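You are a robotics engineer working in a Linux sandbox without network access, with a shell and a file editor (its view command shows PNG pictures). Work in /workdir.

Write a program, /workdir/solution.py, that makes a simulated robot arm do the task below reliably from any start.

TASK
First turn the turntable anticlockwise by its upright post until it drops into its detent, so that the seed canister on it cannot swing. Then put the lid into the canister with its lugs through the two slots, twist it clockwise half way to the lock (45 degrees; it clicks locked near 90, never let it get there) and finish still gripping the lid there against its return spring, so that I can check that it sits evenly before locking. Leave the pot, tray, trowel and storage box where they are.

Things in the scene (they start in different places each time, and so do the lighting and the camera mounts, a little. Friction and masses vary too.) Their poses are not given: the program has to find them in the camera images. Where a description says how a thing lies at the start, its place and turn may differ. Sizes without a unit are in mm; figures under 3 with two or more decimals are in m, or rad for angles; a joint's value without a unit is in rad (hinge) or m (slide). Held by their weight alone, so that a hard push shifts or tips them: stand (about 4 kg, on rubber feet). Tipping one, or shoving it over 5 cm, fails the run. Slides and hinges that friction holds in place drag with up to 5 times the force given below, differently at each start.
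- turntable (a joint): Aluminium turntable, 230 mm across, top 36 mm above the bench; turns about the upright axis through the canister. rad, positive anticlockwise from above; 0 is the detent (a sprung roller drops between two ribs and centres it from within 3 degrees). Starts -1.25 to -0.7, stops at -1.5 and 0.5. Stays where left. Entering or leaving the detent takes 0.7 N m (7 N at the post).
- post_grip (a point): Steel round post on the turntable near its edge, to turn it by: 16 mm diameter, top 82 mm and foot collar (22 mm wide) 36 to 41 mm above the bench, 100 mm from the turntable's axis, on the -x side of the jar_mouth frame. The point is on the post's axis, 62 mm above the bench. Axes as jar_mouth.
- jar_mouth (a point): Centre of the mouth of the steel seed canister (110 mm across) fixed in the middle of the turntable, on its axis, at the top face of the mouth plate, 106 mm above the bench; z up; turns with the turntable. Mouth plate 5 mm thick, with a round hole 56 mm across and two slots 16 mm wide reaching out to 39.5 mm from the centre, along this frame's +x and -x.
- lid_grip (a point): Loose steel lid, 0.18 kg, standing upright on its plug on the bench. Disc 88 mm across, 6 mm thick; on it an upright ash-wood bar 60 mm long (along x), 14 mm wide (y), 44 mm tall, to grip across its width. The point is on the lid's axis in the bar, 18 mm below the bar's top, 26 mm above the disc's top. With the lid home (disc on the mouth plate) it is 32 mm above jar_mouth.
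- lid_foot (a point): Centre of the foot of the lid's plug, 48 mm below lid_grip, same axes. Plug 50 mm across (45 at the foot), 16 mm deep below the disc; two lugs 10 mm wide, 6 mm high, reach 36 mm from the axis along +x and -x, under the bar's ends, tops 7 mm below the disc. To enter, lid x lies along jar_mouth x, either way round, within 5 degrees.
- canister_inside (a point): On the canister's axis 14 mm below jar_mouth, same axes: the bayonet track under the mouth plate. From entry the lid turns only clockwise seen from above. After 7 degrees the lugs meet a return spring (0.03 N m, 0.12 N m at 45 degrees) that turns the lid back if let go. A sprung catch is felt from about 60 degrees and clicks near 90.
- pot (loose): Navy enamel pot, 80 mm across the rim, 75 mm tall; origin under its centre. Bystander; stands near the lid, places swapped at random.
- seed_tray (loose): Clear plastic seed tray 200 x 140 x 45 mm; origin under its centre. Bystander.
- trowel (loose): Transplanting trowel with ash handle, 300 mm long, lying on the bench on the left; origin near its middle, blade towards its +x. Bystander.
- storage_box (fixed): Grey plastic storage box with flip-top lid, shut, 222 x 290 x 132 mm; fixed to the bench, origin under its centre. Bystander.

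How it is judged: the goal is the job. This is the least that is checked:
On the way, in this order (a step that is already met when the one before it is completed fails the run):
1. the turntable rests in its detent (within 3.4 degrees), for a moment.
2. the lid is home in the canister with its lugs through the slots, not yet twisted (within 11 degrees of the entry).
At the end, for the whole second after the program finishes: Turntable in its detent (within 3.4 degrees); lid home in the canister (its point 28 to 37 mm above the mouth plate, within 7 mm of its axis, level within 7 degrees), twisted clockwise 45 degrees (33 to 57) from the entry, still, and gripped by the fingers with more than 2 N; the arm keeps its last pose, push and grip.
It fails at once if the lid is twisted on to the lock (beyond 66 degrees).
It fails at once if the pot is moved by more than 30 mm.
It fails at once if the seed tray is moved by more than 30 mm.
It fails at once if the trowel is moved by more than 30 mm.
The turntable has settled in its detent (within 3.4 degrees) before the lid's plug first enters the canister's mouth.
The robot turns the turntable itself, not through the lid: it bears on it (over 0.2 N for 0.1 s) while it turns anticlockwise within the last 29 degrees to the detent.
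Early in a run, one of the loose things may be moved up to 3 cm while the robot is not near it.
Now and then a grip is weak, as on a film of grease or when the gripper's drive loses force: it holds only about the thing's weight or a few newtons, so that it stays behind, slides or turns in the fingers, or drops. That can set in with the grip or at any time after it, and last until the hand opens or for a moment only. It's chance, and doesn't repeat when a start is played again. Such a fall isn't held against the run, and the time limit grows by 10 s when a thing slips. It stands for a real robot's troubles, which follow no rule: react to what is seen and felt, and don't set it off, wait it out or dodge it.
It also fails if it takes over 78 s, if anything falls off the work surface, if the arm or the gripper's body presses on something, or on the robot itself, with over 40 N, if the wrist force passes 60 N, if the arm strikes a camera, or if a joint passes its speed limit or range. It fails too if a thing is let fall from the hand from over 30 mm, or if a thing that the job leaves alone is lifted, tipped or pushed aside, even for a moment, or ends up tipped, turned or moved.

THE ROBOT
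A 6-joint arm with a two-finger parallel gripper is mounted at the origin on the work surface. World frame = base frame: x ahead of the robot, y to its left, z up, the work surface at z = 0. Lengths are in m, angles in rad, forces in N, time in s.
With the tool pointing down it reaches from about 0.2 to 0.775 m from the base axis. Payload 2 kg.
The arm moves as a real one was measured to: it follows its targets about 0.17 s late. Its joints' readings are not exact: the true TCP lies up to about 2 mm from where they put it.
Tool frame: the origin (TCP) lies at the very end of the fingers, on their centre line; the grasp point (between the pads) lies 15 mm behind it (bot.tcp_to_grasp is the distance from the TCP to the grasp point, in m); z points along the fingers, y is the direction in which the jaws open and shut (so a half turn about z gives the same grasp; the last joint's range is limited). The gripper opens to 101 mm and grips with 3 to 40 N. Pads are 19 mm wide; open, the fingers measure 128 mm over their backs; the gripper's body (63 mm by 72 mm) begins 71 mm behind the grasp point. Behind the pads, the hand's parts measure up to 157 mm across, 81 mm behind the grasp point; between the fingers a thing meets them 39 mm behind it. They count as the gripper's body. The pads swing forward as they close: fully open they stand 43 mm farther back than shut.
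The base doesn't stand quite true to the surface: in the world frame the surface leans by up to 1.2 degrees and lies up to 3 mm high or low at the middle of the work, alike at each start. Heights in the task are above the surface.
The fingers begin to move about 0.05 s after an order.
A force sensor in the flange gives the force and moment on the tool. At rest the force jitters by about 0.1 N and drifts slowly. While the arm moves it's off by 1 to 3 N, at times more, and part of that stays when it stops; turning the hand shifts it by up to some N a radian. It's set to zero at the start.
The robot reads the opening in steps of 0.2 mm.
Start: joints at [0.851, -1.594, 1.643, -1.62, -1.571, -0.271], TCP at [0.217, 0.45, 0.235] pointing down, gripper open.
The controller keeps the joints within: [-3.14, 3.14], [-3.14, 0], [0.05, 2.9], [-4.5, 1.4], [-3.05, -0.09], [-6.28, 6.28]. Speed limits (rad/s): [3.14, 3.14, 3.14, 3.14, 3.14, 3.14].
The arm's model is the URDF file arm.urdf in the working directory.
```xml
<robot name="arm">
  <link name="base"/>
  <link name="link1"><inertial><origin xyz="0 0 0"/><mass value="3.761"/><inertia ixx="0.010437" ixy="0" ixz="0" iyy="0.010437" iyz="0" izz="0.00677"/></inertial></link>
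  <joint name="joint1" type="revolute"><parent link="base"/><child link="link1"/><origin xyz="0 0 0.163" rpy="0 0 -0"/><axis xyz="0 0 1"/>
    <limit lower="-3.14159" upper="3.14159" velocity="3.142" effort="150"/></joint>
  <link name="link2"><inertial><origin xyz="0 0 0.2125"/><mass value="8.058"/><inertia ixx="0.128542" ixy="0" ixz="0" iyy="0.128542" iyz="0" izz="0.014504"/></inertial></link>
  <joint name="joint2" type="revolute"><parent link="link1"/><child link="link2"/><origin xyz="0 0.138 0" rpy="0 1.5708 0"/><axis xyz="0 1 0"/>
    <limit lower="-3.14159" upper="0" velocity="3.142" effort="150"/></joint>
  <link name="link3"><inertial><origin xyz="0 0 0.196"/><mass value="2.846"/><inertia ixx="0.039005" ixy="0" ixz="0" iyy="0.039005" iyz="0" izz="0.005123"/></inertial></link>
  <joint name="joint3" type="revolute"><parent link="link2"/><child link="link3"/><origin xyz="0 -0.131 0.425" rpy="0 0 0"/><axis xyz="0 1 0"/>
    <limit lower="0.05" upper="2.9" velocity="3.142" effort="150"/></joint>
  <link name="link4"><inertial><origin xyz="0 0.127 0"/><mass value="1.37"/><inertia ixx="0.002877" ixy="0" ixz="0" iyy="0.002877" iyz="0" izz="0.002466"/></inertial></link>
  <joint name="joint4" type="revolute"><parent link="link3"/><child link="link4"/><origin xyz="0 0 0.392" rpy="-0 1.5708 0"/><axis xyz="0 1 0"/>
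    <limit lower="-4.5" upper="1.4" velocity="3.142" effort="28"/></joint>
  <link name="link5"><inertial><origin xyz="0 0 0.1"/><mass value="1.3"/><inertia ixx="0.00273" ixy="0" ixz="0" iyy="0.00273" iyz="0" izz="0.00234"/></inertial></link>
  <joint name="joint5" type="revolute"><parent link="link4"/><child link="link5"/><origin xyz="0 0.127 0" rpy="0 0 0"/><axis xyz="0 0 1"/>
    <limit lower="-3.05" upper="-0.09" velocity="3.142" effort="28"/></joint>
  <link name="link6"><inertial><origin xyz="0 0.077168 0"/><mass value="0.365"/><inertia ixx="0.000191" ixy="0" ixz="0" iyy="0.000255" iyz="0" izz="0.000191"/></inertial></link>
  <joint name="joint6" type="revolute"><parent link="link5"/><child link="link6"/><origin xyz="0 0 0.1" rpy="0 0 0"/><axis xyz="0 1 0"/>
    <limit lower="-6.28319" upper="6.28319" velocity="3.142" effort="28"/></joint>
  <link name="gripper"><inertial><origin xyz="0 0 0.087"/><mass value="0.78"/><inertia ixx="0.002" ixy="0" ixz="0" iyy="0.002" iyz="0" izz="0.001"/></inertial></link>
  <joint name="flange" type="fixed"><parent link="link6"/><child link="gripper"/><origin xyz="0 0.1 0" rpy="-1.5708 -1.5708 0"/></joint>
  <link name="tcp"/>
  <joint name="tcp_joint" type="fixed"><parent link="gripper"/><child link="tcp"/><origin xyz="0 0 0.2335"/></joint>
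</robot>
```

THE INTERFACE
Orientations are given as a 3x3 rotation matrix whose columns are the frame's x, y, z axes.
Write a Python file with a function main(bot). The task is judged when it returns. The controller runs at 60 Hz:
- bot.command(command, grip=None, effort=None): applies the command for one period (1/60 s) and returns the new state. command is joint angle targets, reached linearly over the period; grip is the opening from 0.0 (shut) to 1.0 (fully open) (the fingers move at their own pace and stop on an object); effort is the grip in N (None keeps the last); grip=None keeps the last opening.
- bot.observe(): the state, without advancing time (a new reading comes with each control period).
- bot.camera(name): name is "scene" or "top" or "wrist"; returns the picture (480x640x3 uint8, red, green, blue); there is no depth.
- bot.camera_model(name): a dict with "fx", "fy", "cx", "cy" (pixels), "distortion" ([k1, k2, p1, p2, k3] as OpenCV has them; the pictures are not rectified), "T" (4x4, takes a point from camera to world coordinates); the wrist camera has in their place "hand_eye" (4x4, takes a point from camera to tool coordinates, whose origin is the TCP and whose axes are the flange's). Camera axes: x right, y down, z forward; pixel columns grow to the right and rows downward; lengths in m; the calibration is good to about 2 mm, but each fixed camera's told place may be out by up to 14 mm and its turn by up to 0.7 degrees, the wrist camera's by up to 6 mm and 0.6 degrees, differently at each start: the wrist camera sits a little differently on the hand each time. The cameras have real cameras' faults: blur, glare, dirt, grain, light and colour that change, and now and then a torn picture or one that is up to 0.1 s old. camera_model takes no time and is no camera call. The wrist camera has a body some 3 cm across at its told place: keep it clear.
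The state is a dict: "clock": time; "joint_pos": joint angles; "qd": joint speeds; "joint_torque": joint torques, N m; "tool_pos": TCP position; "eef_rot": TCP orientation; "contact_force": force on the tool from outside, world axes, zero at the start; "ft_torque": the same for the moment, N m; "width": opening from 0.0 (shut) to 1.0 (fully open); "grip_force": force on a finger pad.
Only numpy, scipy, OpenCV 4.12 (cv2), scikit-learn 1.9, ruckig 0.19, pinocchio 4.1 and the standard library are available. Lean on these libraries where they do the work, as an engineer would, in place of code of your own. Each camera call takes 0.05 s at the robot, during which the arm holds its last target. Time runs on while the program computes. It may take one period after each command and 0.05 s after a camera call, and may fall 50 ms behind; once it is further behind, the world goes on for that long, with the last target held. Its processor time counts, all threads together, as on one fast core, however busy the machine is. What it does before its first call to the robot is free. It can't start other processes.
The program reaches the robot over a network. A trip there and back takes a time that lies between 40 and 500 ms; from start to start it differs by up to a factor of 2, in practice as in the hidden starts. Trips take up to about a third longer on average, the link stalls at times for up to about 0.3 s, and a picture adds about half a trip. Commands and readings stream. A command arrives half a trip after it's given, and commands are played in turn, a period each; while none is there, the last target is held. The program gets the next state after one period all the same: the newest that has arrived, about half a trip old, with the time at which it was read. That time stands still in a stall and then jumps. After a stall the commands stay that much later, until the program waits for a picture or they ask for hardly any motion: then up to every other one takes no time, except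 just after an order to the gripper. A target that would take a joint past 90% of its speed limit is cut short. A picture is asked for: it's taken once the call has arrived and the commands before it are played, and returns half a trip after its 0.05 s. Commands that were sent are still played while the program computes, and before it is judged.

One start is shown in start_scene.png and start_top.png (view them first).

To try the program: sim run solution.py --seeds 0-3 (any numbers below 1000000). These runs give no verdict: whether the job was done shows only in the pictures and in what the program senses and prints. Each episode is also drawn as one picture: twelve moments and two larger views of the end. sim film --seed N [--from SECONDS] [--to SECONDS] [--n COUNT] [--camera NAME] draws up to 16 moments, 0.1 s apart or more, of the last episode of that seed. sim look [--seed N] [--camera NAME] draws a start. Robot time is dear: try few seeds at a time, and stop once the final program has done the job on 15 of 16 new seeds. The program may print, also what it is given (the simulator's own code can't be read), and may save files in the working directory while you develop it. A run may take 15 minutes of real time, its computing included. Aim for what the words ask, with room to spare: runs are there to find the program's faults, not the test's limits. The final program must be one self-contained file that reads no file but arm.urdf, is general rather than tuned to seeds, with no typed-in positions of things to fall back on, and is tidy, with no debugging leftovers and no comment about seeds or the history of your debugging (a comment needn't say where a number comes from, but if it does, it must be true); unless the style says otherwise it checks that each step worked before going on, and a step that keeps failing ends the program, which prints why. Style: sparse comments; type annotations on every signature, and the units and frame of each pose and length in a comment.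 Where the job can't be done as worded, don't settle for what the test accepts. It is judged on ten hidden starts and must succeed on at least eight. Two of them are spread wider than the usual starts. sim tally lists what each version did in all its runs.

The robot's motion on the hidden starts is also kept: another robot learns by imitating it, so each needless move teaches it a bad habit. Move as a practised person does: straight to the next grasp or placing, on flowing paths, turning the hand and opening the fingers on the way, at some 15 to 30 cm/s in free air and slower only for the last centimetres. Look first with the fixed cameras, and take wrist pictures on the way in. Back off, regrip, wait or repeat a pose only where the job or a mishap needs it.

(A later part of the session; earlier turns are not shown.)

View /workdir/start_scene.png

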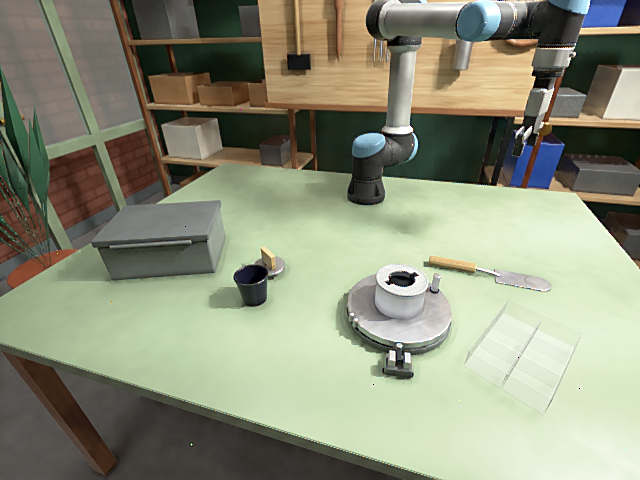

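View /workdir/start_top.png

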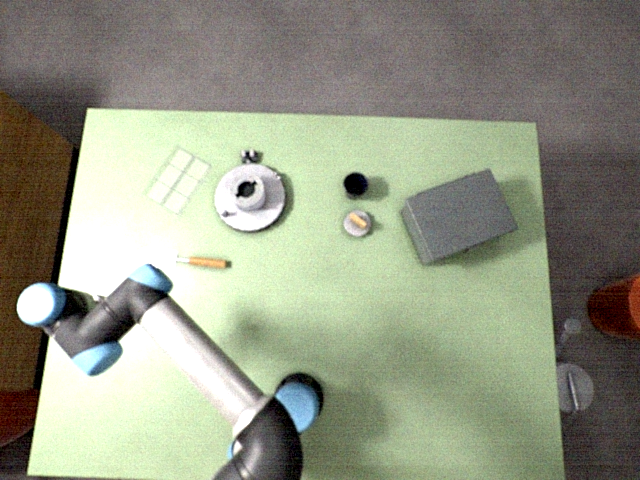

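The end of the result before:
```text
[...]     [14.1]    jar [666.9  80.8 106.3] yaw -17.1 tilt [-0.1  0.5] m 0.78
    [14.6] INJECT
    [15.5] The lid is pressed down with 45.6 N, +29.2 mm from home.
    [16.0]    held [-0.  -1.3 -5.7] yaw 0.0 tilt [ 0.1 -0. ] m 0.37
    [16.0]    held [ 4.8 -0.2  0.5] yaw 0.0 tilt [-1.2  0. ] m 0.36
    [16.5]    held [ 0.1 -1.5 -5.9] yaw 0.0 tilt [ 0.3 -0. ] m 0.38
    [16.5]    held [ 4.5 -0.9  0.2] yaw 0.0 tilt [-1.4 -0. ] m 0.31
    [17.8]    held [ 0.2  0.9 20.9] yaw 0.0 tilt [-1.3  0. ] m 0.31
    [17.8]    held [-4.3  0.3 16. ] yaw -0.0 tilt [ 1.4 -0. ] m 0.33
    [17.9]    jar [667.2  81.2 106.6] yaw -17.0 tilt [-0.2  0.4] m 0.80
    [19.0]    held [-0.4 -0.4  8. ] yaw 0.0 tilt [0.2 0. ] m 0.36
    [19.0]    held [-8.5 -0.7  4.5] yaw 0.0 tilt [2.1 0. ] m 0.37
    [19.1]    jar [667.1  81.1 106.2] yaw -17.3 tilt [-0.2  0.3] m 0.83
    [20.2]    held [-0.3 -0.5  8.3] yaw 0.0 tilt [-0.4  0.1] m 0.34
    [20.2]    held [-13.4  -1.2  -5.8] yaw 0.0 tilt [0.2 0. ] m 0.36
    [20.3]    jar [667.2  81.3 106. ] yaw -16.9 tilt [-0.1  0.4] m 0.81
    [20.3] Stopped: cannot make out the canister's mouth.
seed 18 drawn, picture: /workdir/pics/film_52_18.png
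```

```bash
cd /workdir; python3 dev/trace.py 18late 14.6 15.8 4; echo; python3 dev/trace.py 17late 14.8 16 4; python3 dev/trace.py 17late 20.5 23 12; python3 - <<'E'
import sys;sys.path.insert(0,'dev')
from off import *
show([w[1][100:440] for w in Fake('17late').W[5:11]+Fake('18late').W[5:10:2]])
E
```

View /workdir/dev/w.png

```text
14.60 [671.8  21.1 167.5] 163.3 F [-3.0  3.3 -1.7] Mz 0.006 w 13.8 g 11.3 
14.67 [670.9  30.5 166.4] 163.3 F [-3.1  4.5 -2.6] Mz 0.002 w 13.8 g 11.3 
14.73 [670.1  40.5 165.4] 163.2 F [-2.8  5.4 -1.1] Mz -0.004 w 16.6 g 0.0 
14.80 [669.2  50.6 164.2] 163.1 F [-2.4  4.1  0.4] Mz -0.015 w 16.7 g 0.0 
14.82 [669.0  53.0 163.9] 163.1 F [-3.1  3.9  0.3] Mz -0.009 w 16.7 g 0.5 (0, None)
14.88 [668.2  61.3 162.7] 163.1 F [-3.1  3.8  0.5] Mz -0.012 w 16.7 g 0.0 
14.93 [667.6  68.2 161.2] 163.0 F [-2.5  4.5  5.7] Mz -0.030 w 14.8 g 9.6 
14.99 [667.5  73.4 160.0] 163.0 F [-3.8  4.3 13.1] Mz 0.054 w 14.8 g 14.1 
15.07 [667.9  76.9 158.6] 162.9 F [-5.3  6.9 25.0] Mz 0.138 w 15.0 g 20.7 
15.12 [668.3  78.9 156.9] 162.9 F [-4.4  1.2 32.5] Mz 0.136 w 15.9 g 19.6 
15.20 [668.8  80.7 155.3] 162.9 F [-5.6 -2.4 37.8] Mz 0.185 w 16.7 g 18.7 
15.27 [669.0  81.1 154.4] 162.9 F [-4.9 -0.5 41.9] Mz 0.171 w 17.1 g 18.7 
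15.34 [669.0  81.2 154.0] 162.9 F [-4.6  0.7 42.6] Mz 0.171 w 17.1 g 18.7 
15.40 [669.1  81.2 154.0] 162.9 F [-4.3  1.3 43.4] Mz 0.163 w 17.3 g 18.8 
15.47 [669.1  81.3 154.0] 162.9 F [-3.6  1.1 44.1] Mz 0.163 w 17.3 g 18.8 
15.54 [669.0  81.2 153.8] 162.9 F [-4.5  1.5 42.2] Mz 0.161 w 17.3 g 18.8 
15.60 [669.1  81.2 153.8] 162.9 F [-4.4  1.5 42.6] Mz 0.170 w 17.3 g 18.8 
15.67 [669.1  81.2 153.8] 162.9 F [-4.4  1.6 42.5] Mz 0.163 w 17.3 g 18.8 
15.73 [669.0  81.2 153.7] 162.9 F [-4.1  1.4 42.6] Mz 0.167 w 17.3 g 18.8 
15.80 [669.1  81.2 153.8] 162.9 F [-4.4  1.7 42.7] Mz 0.162 w 17.3 g 18.8 

14.93 [551.0  70.1 166.7] 174.8 F [ 1.4  3.7 -1.6] Mz -0.013 w 13.8 g 12.4 
15.00 [549.4  75.4 165.9] 174.8 F [ 1.2  4.2 -1.3] Mz -0.012 w 13.8 g 12.4 
15.06 [548.3  78.7 165.4] 174.8 F [ 0.1  4.9 -1.4] Mz -0.015 w 13.8 g 12.4 
15.08 [547.8  80.6 165.1] 174.8 F [0.3 4.8 1.0] Mz -0.008 w 15.7 g 0.0 (0, None)
15.13 [546.4  85.5 164.5] 174.7 F [0.3 4.8 0.4] Mz -0.014 w 16.6 g 0.3 
15.20 [544.1  93.5 163.3] 174.7 F [1.3 4.2 0.8] Mz -0.016 w 16.7 g 0.0 
15.26 [541.7 101.3 162.1] 174.7 F [0.7 4.3 1.0] Mz -0.023 w 16.7 g 0.1 
15.32 [539.2 109.8 160.5] 174.7 F [0.6 6.7 6.9] Mz -0.019 w 14.1 g 12.0 
15.40 [537.5 117.6 159.1] 174.7 F [ 1.4  4.0 18.4] Mz -0.013 w 14.1 g 15.1 
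15.47 [536.8 122.3 157.8] 174.7 F [ 1.5  3.5 30.3] Mz 0.013 w 14.3 g 17.5 
15.53 [536.5 125.0 156.1] 174.7 F [ 2.7 -0.3 35.4] Mz 0.054 w 15.0 g 16.8 
15.60 [536.2 127.0 153.1] 174.7 F [ 2.1 -0.7 37.9] Mz 0.028 w 16.0 g 17.4 
15.66 [536.0 127.7 150.8] 174.7 F [ 1.6 -0.3 36.9] Mz 0.047 w 16.7 g 17.4 
15.72 [535.1 128.0 148.2] 174.7 F [ 5.6 -2.4 20.6] Mz 0.041 w 16.9 g 11.4 
15.80 [534.6 128.6 146.9] 174.7 F [ 8.4 -3.8 31.9] Mz 0.032 w 16.9 g 16.0 
15.87 [534.7 128.8 146.8] 174.7 F [ 8.8 -4.1 32.3] Mz 0.031 w 16.9 g 16.9 
15.93 [534.7 128.8 146.7] 174.7 F [ 9.6 -3.9 33.5] Mz 0.026 w 16.9 g 17.2 
15.99 [534.7 128.8 146.7] 174.7 F [ 9.5 -3.7 34.5] Mz 0.036 w 16.9 g 17.2 
20.52 [527.7 128.4 139.0] 174.8 F [-9.1  4.8 12.3] Mz -0.018 w 12.7 g 30.4 
20.73 [527.6 128.4 139.2] 174.7 F [-5.2  4.2  9.2] Mz 0.002 w 12.7 g 30.9 
20.93 [527.3 128.5 139.6] 172.3 F [-5.9  6.6  5.0] Mz 0.055 w 12.7 g 30.2 
21.12 [527.4 129.3 139.7] 166.1 F [-5.7  9.0  3.9] Mz 0.028 w 12.7 g 30.1 
21.32 [527.8 130.3 139.7] 158.4 F [-6.5  9.4  4.7] Mz 0.067 w 12.7 g 30.2 
21.52 [528.5 131.4 139.8] 150.2 F [-6.0  8.0  5.9] Mz 0.065 w 12.7 g 30.2 
21.73 [529.1 132.3 139.8] 142.3 F [-6.9  9.5  5.6] Mz 0.099 w 12.7 g 30.4 
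21.93 [529.8 133.0 139.7] 134.7 F [-8.8  9.6  7.4] Mz 0.089 w 12.7 g 30.6 
22.12 [530.3 133.4 139.7] 130.7 F [-8.6  9.9  7.8] Mz 0.112 w 12.7 g 30.7 
22.32 [530.4 133.4 139.8] 129.8 F [-8.4 10.1  7.9] Mz 0.128 w 12.7 g 30.7 
22.66 [530.4 133.4 139.8] 129.7 F [-8.4 10.1  8.0] Mz 0.133 w 12.7 g 30.7 
22.85 [530.4 133.4 139.7] 129.7 F [-8.4 10.2  8.2] Mz 0.133 w 12.7 g 30.7
```

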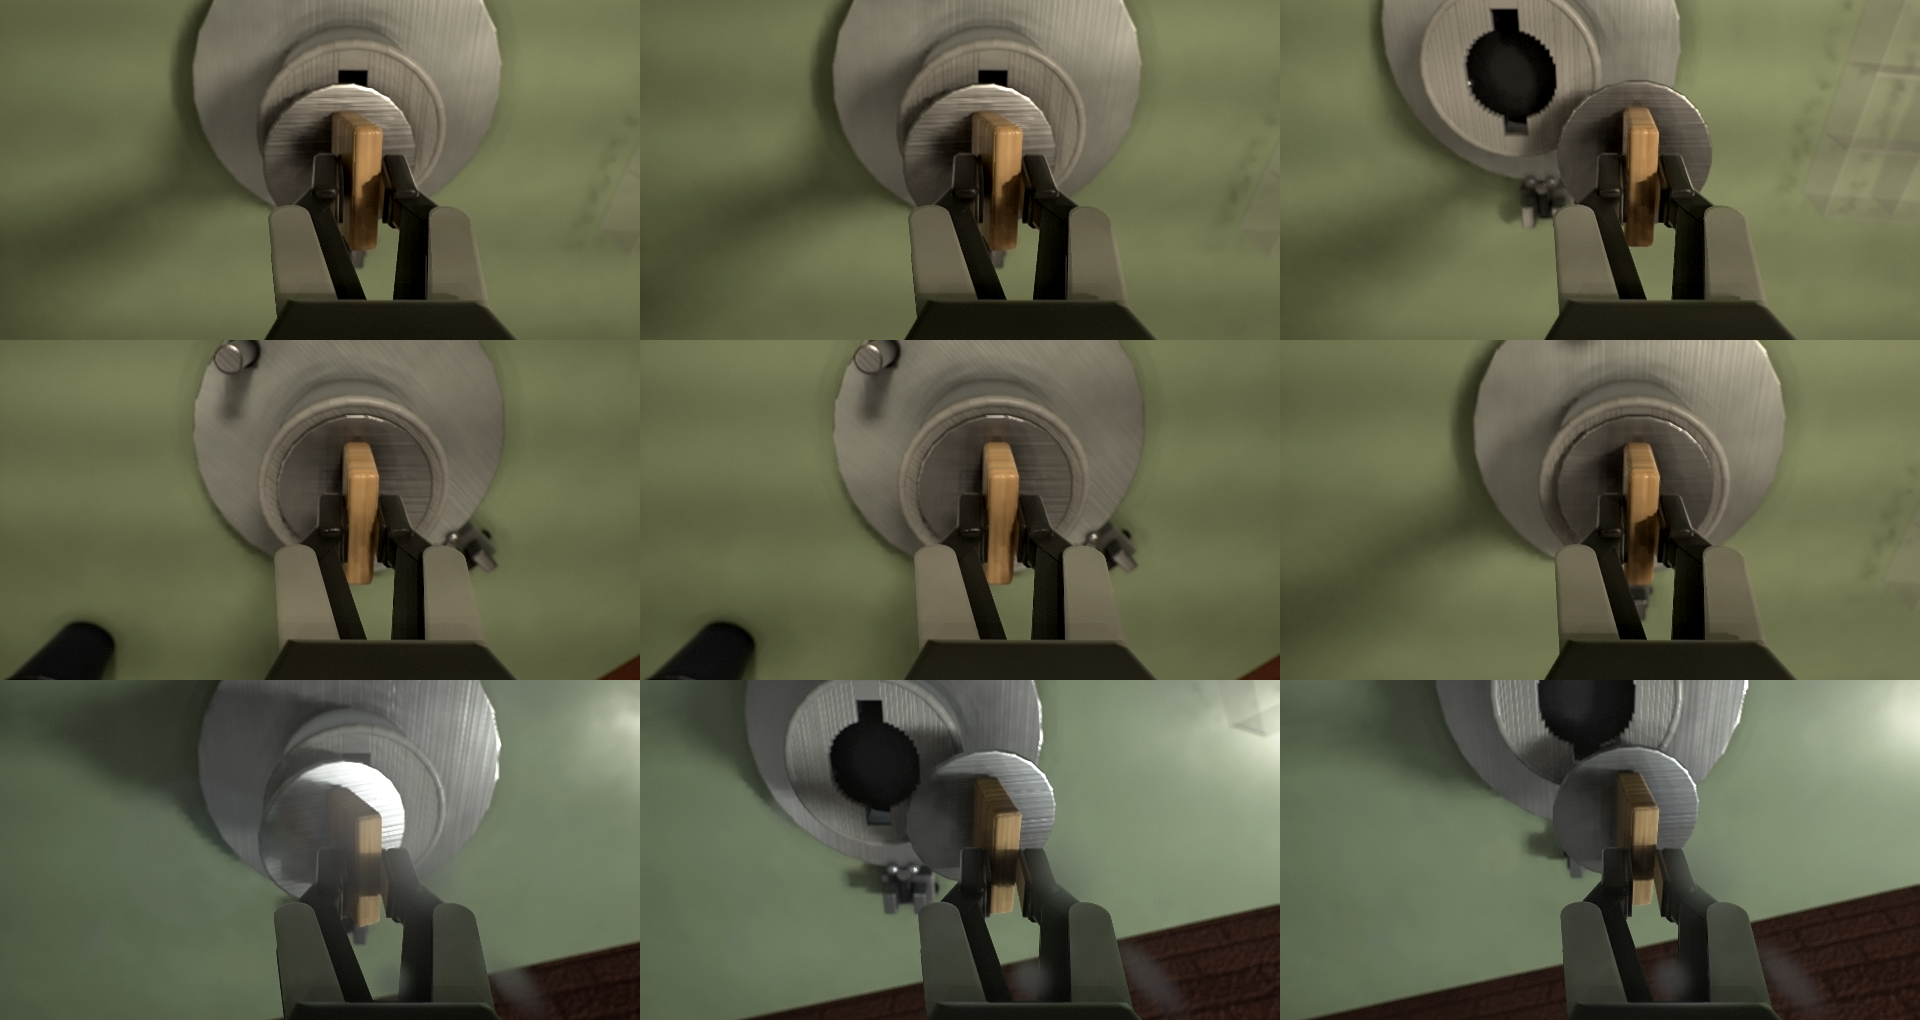

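```bash
cd /workdir; python3 - <<'E'
import sys;sys.path.insert(0,'dev')
from ed import Ed
e=Ed()
e.rep('''    def held_lid(self) -> tuple[View, Array, float]:
        """A wrist view past the hand and the lid in it, the lid_grip pose and its match."""''','''    def held_lid(self, expected: Array) -> tuple[View, Array, float]:
        """A wrist view past the hand and the lid in it, the lid_grip pose and its match.

        `expected` is where lid_grip should be, m ahead of, left of and above the TCP.
        """''')
e.rep('''        centred = self.tool(view) @ pose((0, 0, -self.bot.tcp_to_grasp)) @ POINT_DOWN
        lid, match = fit_held_lid(view, centred)''','''        lid, match = fit_held_lid(view, self.tool(view) @ POINT_DOWN @ pose(expected * (1, 0, 1)))''')
e.rep("np.arange(-0.03, 0.02, 0.0015)","np.arange(-0.03, 0.024, 0.0015)")
e.rep("  # lid_grip where the lid can stand\n","  # lid_grip where the lid can stand\n        self.grasp = self.pad_depth * UP  # lid_grip when held, m ahead of, left of and above the TCP\n")
e.rep('''                    self.lid = lid
                    return
''','''                    self.lid = lid
                    if fit is fit_standing_lid:
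                        self.lid_place = lid[:3, 3].copy()
                    return
''')
e.cut("    def pick_lid","    def carry(",'''    def grip_bar(self) -> None:
        self.grasp = self.pad_depth * UP
        if not self.arm.close_on(BAR_WIDTH, CARRY_EFFORT):
            raise Mishap("the fingers missed the lid's bar")

    def pick_lid(self) -> None:
        self.find_lid()
        goal = self.at_lid()
        self.arm.move((raised(goal, 0.078), FAST), (raised(goal, 0.015), NEAR), (goal, 2 * SLOW))
        self.grip_bar()

''')
e.cut("    def carry(","    def lid_is_home",'''    def carry(self, *legs: tuple[Array, float], until: Callable[[], bool] = never) -> None:
        """Move with the lid in the fingers, until the condition holds at the latest."""
        self.arm.move(*legs, until=lambda: self.arm.opening() < EMPTY_OPENING or until())
        if self.arm.opening() < EMPTY_OPENING:
            self.arm.brake()
            raise Mishap("the lid slipped from the fingers")

    def sight_mouth(self) -> Array:
        """Bring the lid beside the mouth and measure both; gives the hand pose that seats the lid."""
        arm, axis = self.arm, self.jar[:3, 3]
        yaw = nearest(self.detent, arm.target[3], np.pi)
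        side = np.copysign(1, np.dot(arm.target[:2] - axis[:2], (-np.sin(yaw), np.cos(yaw))))
        for ahead, left in ((-0.03, 0.075), (-0.05, 0.06), (-0.07, 0.04)):
            clear = hand_at(arm.target, max(arm.target[2], CARRY_HEIGHT - 0.005), arm.target[3])
            self.carry((clear, FAST), (hand_at(axis, CARRY_HEIGHT, yaw, ahead, side * left), FAST))
            view, lid, lid_match = self.cameras.held_lid(self.grasp)
            jar, jar_match = fit_jar(view, axis, self.detent)
            if lid_match > FAIR_MATCH and jar_match > GOOD_MATCH:
                break
        held = np.linalg.inv(self.cameras.tool(view) @ POINT_DOWN) @ lid
        # A lid that cannot be made out most likely hangs from the fingertips.
        self.grasp = held[:3, 3] if lid_match > FAIR_MATCH else LOWEST_GRASP * UP
        if self.grasp[2] <= LOWEST_GRASP or held[2, 2] < np.cos(0.12):
            self.put_lid_back()
            raise Mishap("the lid hung askew in the fingers")
        if jar_match <= GOOD_MATCH:
            raise StepFailed("cannot make out the canister's mouth")
        self.jar = jar
        foot = place(held, -FOOT_DEPTH * UP[None])[0]  # m ahead of, left of and above the TCP
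        height = jar[2, 3] + HOME_HEIGHT - FOOT_DEPTH - foot[2]
        return hand_at(jar[:3, 3], height, nearest(heading(jar), yaw, np.pi), -foot[0], -foot[1])

''')
e.rep("_, lid, match = self.cameras.held_lid()","_, lid, match = self.cameras.held_lid(self.grasp)")
e.cut("        arm = self.arm\n        arm.release()\n        self.lid[2, 3]","    def insert_lid",'''        self.arm.release()
        self.lid[2, 3] = self.jar[2, 3] + HOME_HEIGHT
        self.arm.move((self.at_lid(), SLOW))
        self.grip_bar()

''')
e.cut("    def put_lid_back","    def turn_lid",'''    def put_lid_back(self) -> None:
        arm = self.arm
        self.lid = upright(self.lid_place, arm.target[3])
        down = hand_at(self.lid_place, self.lid_place[2] - self.grasp[2], arm.target[3], -self.grasp[0])
        self.carry((hand_at(down, CARRY_HEIGHT, down[3]), FAST), (raised(down, 0.02), NEAR),
                   (raised(down, 0.002), SLOW))
        arm.hold(0.2)
        arm.release()

''')
e.rep("FAST, NEAR, SLOW","LOWEST_GRASP = -0.007  # m of lid_grip above the TCP; lower, the pads barely hold the bar\nFAST, NEAR, SLOW")
e.s=e.s.replace("until: Callable[[], bool] | None = None","until: Callable[[], bool] = never")
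e.rep("if until is not None and until():","if until():")
e.rep("def smooth_path(","def never() -> bool:\n    return False\n\n\ndef smooth_path(")
e.rep("count, labels = cv2","_, labels = cv2")
e.save()
e=Ed('dev/mk.sh')
e.rep("def command(s,q","_hl=Cameras.held_lid\ndef _h(self,*a): _S['phase']='look';_S['n']=0;return _hl(self,*a)\nCameras.held_lid=_h\ndef command(s,q")
e.rep("    else:\n","    elif MODE=='fall':\n        if p=='look' and p not in _S['done']:\n            if n==1: grip=.2;print('INJECT')\n            if n==16: grip=0;_S['done'].add(p)\n    else:\n")
e.save()
E
. dev/mk.sh; mk late 18| grep -vE "  (hand|post|detent) "; for s in 19 20 21; do mk fall $s | grep -vE "  (hand|post|detent|held) "; done;  python3 - <<'E'
import sys;sys.path.insert(0,'dev')
from off import *
show([w[1][:400] for k in(19,20,21) for w in Fake(f'{k}fall').W[4:7]])
E
```

View /workdir/dev/w.png

```text
seed 18: ran (19.58 s, 0.4 s of it while the program computed)
  peaks (forces smoothed over 0.04 s; joint_speed as a share of its limit): {'wrist_N': 8.55, 'joint_speed': 0.43}
    [3.4]    jar [666.3  79.6 106.3] yaw -58.1 tilt [0.3 0.1] m 0.82
    [3.4] The turntable stands at -41.6 degrees.
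    [10.4]    lid [ 588.7 -155.4   47.5] yaw -33.0 tilt [-0.   0.4] m 0.81
    [14.0]    held [-0.2  0.  13.6] yaw -0.0 tilt [ 0.6 -0.1] m 0.76
    [14.0]    held [-0.3 -0.  13.6] yaw -0.0 tilt [ 0.9 -0.1] m 0.74
    [14.1]    jar [666.9  80.9 106.3] yaw -17.1 tilt [-0.   0.5] m 0.80
    [16.1] The lid is pressed down with 8.0 N, -0.3 mm from home.
    [18.2]    held [-0.4 -0.2 12.9] yaw 0.0 tilt [ 0.9 -0.1] m 0.82
    [18.2]    held [-0.4 -0.2 12.8] yaw 0.0 tilt [ 1.2 -0.1] m 0.82
    [18.2] Done: holding the lid twisted 45.0 degrees with a grip of 26 N.
seed 18 drawn, picture: /workdir/pics/film_53_18.png
seed 19: ran (21.42 s, 0.36 s of it while the program computed)
  peaks (forces smoothed over 0.04 s; joint_speed as a share of its limit): {'wrist_N': 10.45, 'joint_speed': 0.32}
    [3.0]    jar [538.6 185.3 106. ] yaw -79.0 tilt [-0.4 -0. ] m 0.78
    [3.0] The turntable stands at -61.4 degrees.
    [11.2]    lid [ 552.9 -277.3   44.2] yaw 87.3 tilt [-0.1 -0.1] m 0.85
    [15.2] INJECT
    [15.9]    jar [538.1 186.2 106.9] yaw -17.8 tilt [0.2 0.1] m 0.89
    [16.1] Fetching the lid again: the lid slipped from the fingers.
    [17.3]    lid [364.3 -80.4  48. ] yaw -1.8 tilt [0. 0.] m 0.00
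    [18.3]    lid [364.3 -80.4  48. ] yaw -1.8 tilt [0. 0.] m 0.00
    [20.0]    lid [539.9 -44.4  46.9] yaw 22.7 tilt [0. 0.] m 0.38
    [20.0] Stopped: cannot find the lid lying with its bar up.
seed 19 drawn, picture: /workdir/pics/film_54_19.png
seed 20: ran (20.82 s, 0.42 s of it while the program computed)
  peaks (forces smoothed over 0.04 s; joint_speed as a share of its limit): {'wrist_N': 12.42, 'joint_speed': 0.33}
    [3.0]    jar [583.6 144.1 106.1] yaw -57.7 tilt [0.2 0.3] m 0.79
    [3.0] The turntable stands at -58.9 degrees.
    [10.8]    lid [ 523.7 -260.6   43.9] yaw -73.3 tilt [0.2 0. ] m 0.81
    [14.6] INJECT
    [15.2]    jar [583.5 147.  106.6] yaw 1.1 tilt [-0.2  0.3] m 0.86
    [15.4] Fetching the lid again: the lid slipped from the fingers.
    [16.6]    lid [ 433.2 -111.8   48. ] yaw -1.8 tilt [0. 0.] m 0.00
    [17.6]    lid [ 433.2 -111.8   48. ] yaw -1.8 tilt [0. 0.] m 0.00
    [19.4]    lid [ 667.3 -103.    46.7] yaw 18.0 tilt [-0.1  0.1] m 0.33
    [19.4] Stopped: cannot find the lid lying with its bar up.
seed 20 drawn, picture: /workdir/pics/film_55_20.png
seed 21: stopped at 22.95 s: the force at the wrist passed 60 N (22.95 s, 0.57 s of it while the program computed)
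  peaks (forces smoothed over 0.04 s; joint_speed as a share of its limit): {'wrist_N': 60.96, 'joint_speed': 0.59}
    [3.2]    jar [551.9  41.1 105.8] yaw -67.7 tilt [-0.2  0.4] m 0.75
    [3.2] The turntable stands at -51.7 degrees.
    [10.8]    lid [ 552.2 -236.4   44.8] yaw 63.7 tilt [0.  0.1] m 0.86
    [14.2] INJECT
    [14.8] Fetching the lid again: the lid slipped from the fingers.
    [16.0]    lid [ 578.2 -113.6   49.8] yaw -29.0 tilt [-0.  -0.1] m 0.45
    [16.2]    lid [ 576.  -119.8   52.5] yaw 167.7 tilt [ -2.4 -25. ] m 0.70
    [16.2]    lid [ 576.4 -119.9   49.7] yaw -5.5 tilt [ -2.1 -24.6] m 0.78
    [16.2]    lid [ 576.1 -118.4   48.6] yaw 155.0 tilt [ -3.7 -17.6] m 0.70
    [16.2]    lid [ 576.4 -119.9   49.9] yaw 174.5 tilt [ -2.  -24.8] m 0.76
    [16.3]    lid [ 576.3 -119.9   51.7] yaw 167.3 tilt [ -1.6 -25.5] m 0.78
    [16.3]    lid [ 576.9 -119.9   47.7] yaw 5.9 tilt [ -2.2 -23.5] m 0.71
    [16.3]    lid [ 576.5 -119.8   50.6] yaw 174.5 tilt [ -1.7 -24.8] m 0.78
    [16.3]    lid [ 576.4 -119.9   49.7] yaw 174.3 tilt [ -2.1 -24.8] m 0.76
    [20.4] Fetching the lid again: the fingers missed the lid's bar.
    [21.9]    lid [ 577.1 -112.    49.3] yaw -7.6 tilt [-0.  -0.3] m 0.64
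seed 21 drawn, picture: /workdir/pics/film_56_21.png
mv: cannot stat 'dev/last.pkl': No such file or directory
Traceback (most recent call last):
  File "<stdin>", line 3, in <module>
  File "/workdir/dev/off.py", line 7, in __init__
    def __init__(s,k): s.d=pickle.load(open(f'dev/r_{k}.pkl','rb'));s.W=[p for p in s.d['pics'] if p[0]=='wrist'];s.i=0
                                       ~~~~^^^^^^^^^^^^^^^^^^^^^^^
FileNotFoundError: [Errno 2] No such file or directory: 'dev/r_21fall.pkl'
```

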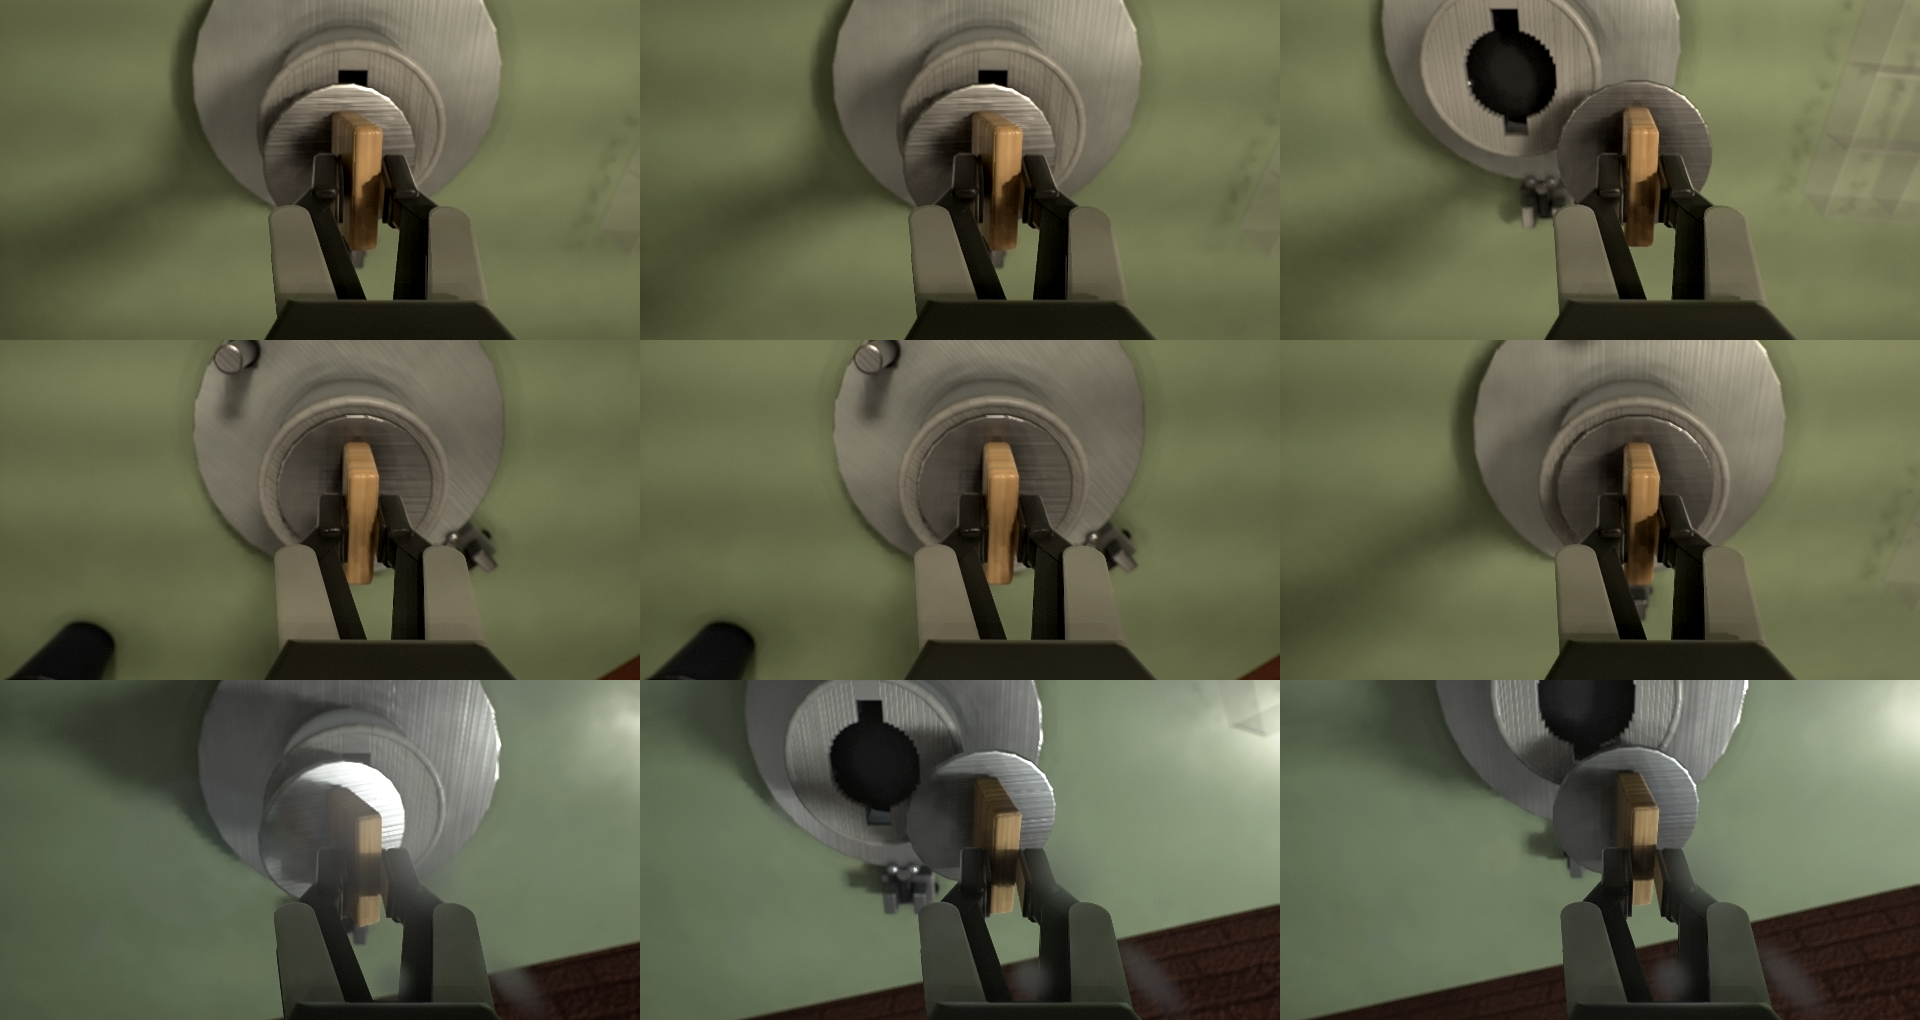

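```bash
cd /workdir; f=$(sim film --seed 21 --from 15.5 --to 22.9 --n 8 --camera wrist | cut -d' ' -f2); python3 - $f <<'E'
import sys;sys.path.insert(0,'dev')
from off import *
L=[w[1][:400] for k in(19,20) for w in Fake(f'{k}fall').W[5:8]]
show(L);a=cv2.imread('dev/w.png');b=cv2.imread(sys.argv[1]);cv2.imwrite('dev/w.png',np.vstack([a,cv2.resize(b,None,fx=1.6,fy=1.6)]))
E
```

View /workdir/dev/w.png

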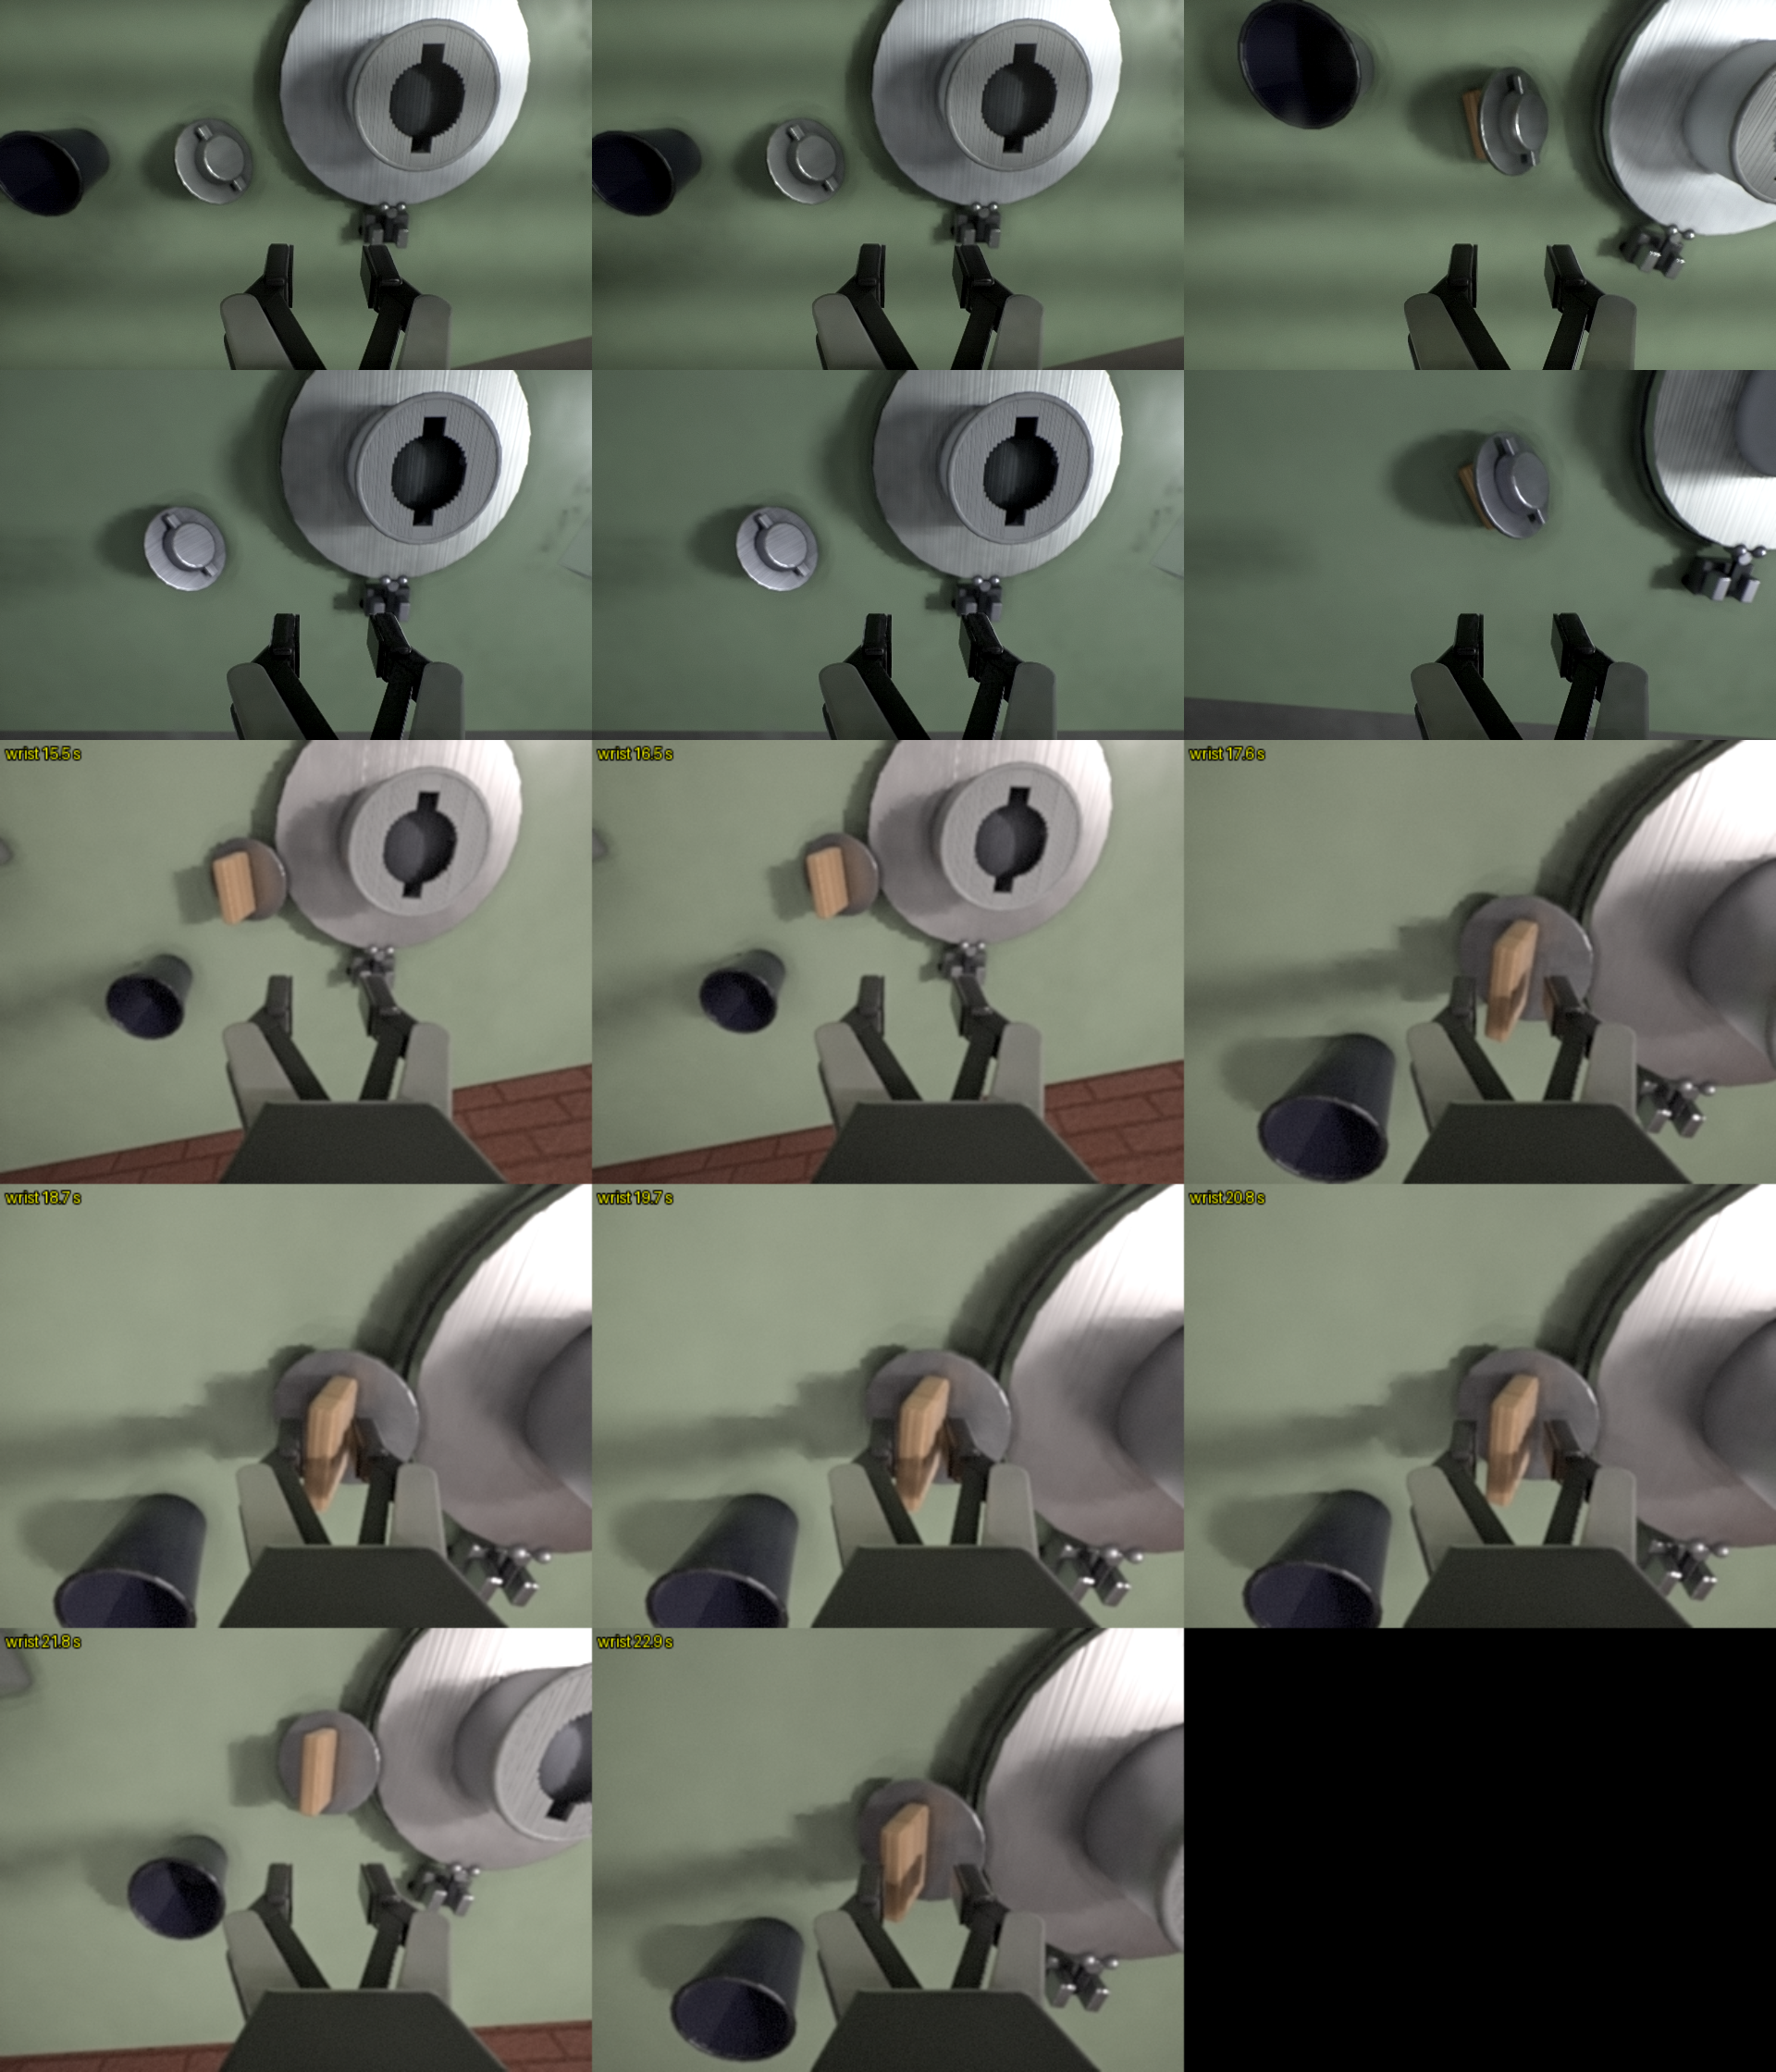

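```bash
cd /workdir; python3 - <<'E'
import sys;sys.path.insert(0,'dev')
from ed import Ed
e=Ed()
e.rep("A hand pose is (x, y, z of the TCP, heading of tool x) in that frame, fingers pointing down.","A hand pose is six numbers in that frame: the TCP's x, y and z, the heading of tool x, and the\nlean about x and y away from pointing straight down.")
e.rep('"""Hand pose at a height (m), `ahead`','"""Plumb hand pose at a height (m), `ahead`')
e.rep("point[1] + s * ahead + c * left, height, yaw])","point[1] + s * ahead + c * left,\n                     height, yaw, 0, 0])")
e.rep('''def raised(hand: Array, by: float) -> Array:
    return hand + (0, 0, by, 0)
''','''def hand_frame(hand: Array) -> Array:
    """A hand pose as a frame at the TCP with x ahead and z up the fingers."""
    return pose(hand[:3], (*hand[4:], 0)) @ pose(turn=(0, 0, hand[3]))


def hand_pose(frame: Array) -> Array:
    """The inverse of hand_frame."""
    axis = np.cross(UP, frame[:3, 2])
    lean = axis / np.sinc(np.arctan2(np.linalg.norm(axis), frame[2, 2]) / np.pi)
    return np.r_[frame[:3, 3], heading(pose(turn=-lean) @ frame), lean[:2]]


def raised(hand: Array, by: float) -> Array:
    """A hand pose drawn back along the fingers by a length (m)."""
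    return np.r_[hand[:3] + by * hand_frame(hand)[:3, 2], hand[3:]]
''')
e.rep('''        tool = self.tool(self.states[0])
        self.target = np.r_[tool[:3, 3], heading(tool)]  # hand pose
        self.stride = np.zeros(4)  # its change''','''        self.target = hand_pose(self.tool(self.states[0]) @ POINT_DOWN)
        self.stride = np.zeros(6)  # the target's change''')
e.rep("BENCH @ upright(target[:3], target[3]) @","BENCH @ hand_frame(target) @")
e.rep("            error[3:5] = np.clip(error[3:5], -0.001, 0.001)  # eases the hand into the bench's lean\n","")
e.rep("abs(change[3]) / HAND_TURN","np.linalg.norm(change[3:]) / HAND_TURN")
e.cut("        yaw = nearest(heading(self.lid), self.arm.target[3], np.pi)\n        return hand_at(self.lid","    def grip_bar",'''        lid = self.lid if leans(self.lid) else upright(self.lid[:3, 3], heading(self.lid))
        hand = hand_pose(lid @ pose(-self.pad_depth * UP))
        hand[3] = nearest(hand[3], self.arm.target[3], np.pi)
        hand[:3] += GRASP_TRIM * hand_frame(hand)[:3, 0]
        return hand

''')
e.rep("def nearest(","def leans(frame: Array) -> bool:\n    return bool(frame[2, 2] < np.cos(0.1))\n\n\ndef nearest(")
e.rep("held[2, 2] < np.cos(0.12)","leans(held)");e.rep("seat[2, 2] > np.cos(0.09)","not leans(seat)")
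e.rep('''    leans = lattice(*[np.linspace(-0.75, 0.75, 9)] * 2)
    turns = np.array([pose(turn=lean) for lean in leans if''','''    steps = np.linspace(-0.75, 0.75, 9)
    turns = np.array([pose(turn=lean) for lean in lattice(steps, steps) if''')
e.rep("def fit_held_lid(",'''def fit_loose_lid(view: View, near: Array, bench_colour: Array) -> tuple[Array, float]:
    """The lid_grip pose of the lid near a point, however it lies with its bar up, and its match."""
    standing, match = fit_standing_lid(view, near, bench_colour)
    if match < GOOD_MATCH + 0.18:
        fallen, fallen_match = fit_fallen_lid(view, near, bench_colour)
        if fallen_match > match + 0.08 and not on_bench(fallen):
            return fallen, fallen_match
    return standing, match


def on_bench(lid: Array) -> bool:
    return bool(lid[2, 2] > np.cos(0.2) and lid[2, 3] < FOOT_DEPTH + 0.015)


def fit_held_lid(''')
e.cut("            for fit in (fit_standing_lid","        raise StepFailed(\"cannot find the lid",'''            lid, match = fit_loose_lid(view, near, self.cameras.bench_colour)
            if match > GOOD_MATCH:
                self.lid = lid
                if on_bench(lid):
                    self.lid_place = lid[:3, 3].copy()
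                return
''')
e.rep("height = SEARCH_HEIGHT  # it may","height = max(height, SURVEY_HEIGHT) + 0.025  # it may")
e.rep('''        side = np.copysign(1, np.dot(arm.target[:2] - axis[:2], (-np.sin(yaw), np.cos(yaw))))
        for ahead, left in ((-0.03, 0.075), (-0.05, 0.06), (-0.07, 0.04)):''','''        for ahead, left in ((-0.036, 0.0), (-0.05, 0.025), (-0.06, -0.03)):''')
e.rep("ahead, side * left)","ahead, left)")
e.rep("Bring the lid beside the mouth and measure both; gives the hand pose that seats the lid.","Bring the lid over the canister and measure both; gives the hand pose that seats the lid.")
e.rep('''        """Go to a hand pose over the tops of all things."""
        start = self.arm.target
        self.arm.move((hand_at(start, max(start[2], TRAVEL_HEIGHT), start[3]), FAST), (goal, FAST))''','''        """Go to a hand pose over the tops of all things."""
        start = self.arm.target
        clear = max(start[2], TRAVEL_HEIGHT, goal[2] - 0.015)
        self.arm.move((hand_at(start, clear, start[3]), FAST), (goal, FAST))''')
e.save()
e=Ed('dev/mk.sh')
e.rep("'late':150}","'late':50,'rim':84}");e.rep("if p=='sight_mouth' and p not in","if p==('look' if MODE=='late' else 'sight_mouth') and p not in");e.save()
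E
. dev/mk.sh; mk fall 19 | grep -vE "  (hand|detent) "
```

```text
seed 19: ran (30.97 s, 0.43 s of it while the program computed)
  peaks (forces smoothed over 0.04 s; joint_speed as a share of its limit): {'wrist_N': 18.63, 'joint_speed': 0.31}
    [3.0]    jar [538.6 185.3 106. ] yaw -79.0 tilt [-0.4 -0.1] m 0.78
    [3.0] The turntable stands at -61.4 degrees.
    [4.6]    post [538.3 185.7 106. ] yaw -79.0 tilt [-0.4 -0.1] m 0.80
    [11.2]    lid [ 552.9 -277.3   44.2] yaw 87.3 tilt [-0.1 -0.1] m 0.84
    [15.4] INJECT
    [16.1]    held [-0.1  0.   7.3] yaw -0.0 tilt [ 0.1 -0. ] m 0.33
    [16.1]    held [  7.9  -0.2 -15. ] yaw -0.0 tilt [0.7 0. ] m 0.80
    [16.1]    jar [538.3 186.4 106.3] yaw -16.8 tilt [-0.   0.1] m 0.84
    [19.6] Fetching the lid again: the lid hung askew in the fingers.
    [21.0]    lid [ 553.1 -277.1   47. ] yaw -19.8 tilt [-0.1  0.2] m 0.82
    [25.6]    held [-0.9  0.2 14. ] yaw -0.0 tilt [0.3 0.1] m 0.73
    [25.6]    held [-1.7 -0.  12.7] yaw -0.0 tilt [0.5 0.1] m 0.76
    [25.7]    jar [538.4 186.2 106.4] yaw -17.2 tilt [-0.1  0. ] m 0.86
    [27.4] The lid is pressed down with 18.9 N, +0.5 mm from home.
    [29.6]    held [-0.5  0.5 16.9] yaw -0.0 tilt [-0.1 -0.1] m 0.76
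    [29.6]    held [ 0.   0.5 16.4] yaw -0.0 tilt [ 1.  -0.1] m 0.76
    [29.6] Done: holding the lid twisted 45.0 degrees with a grip of 26 N.
seed 19 drawn, picture: /workdir/pics/film_57_19.png
```

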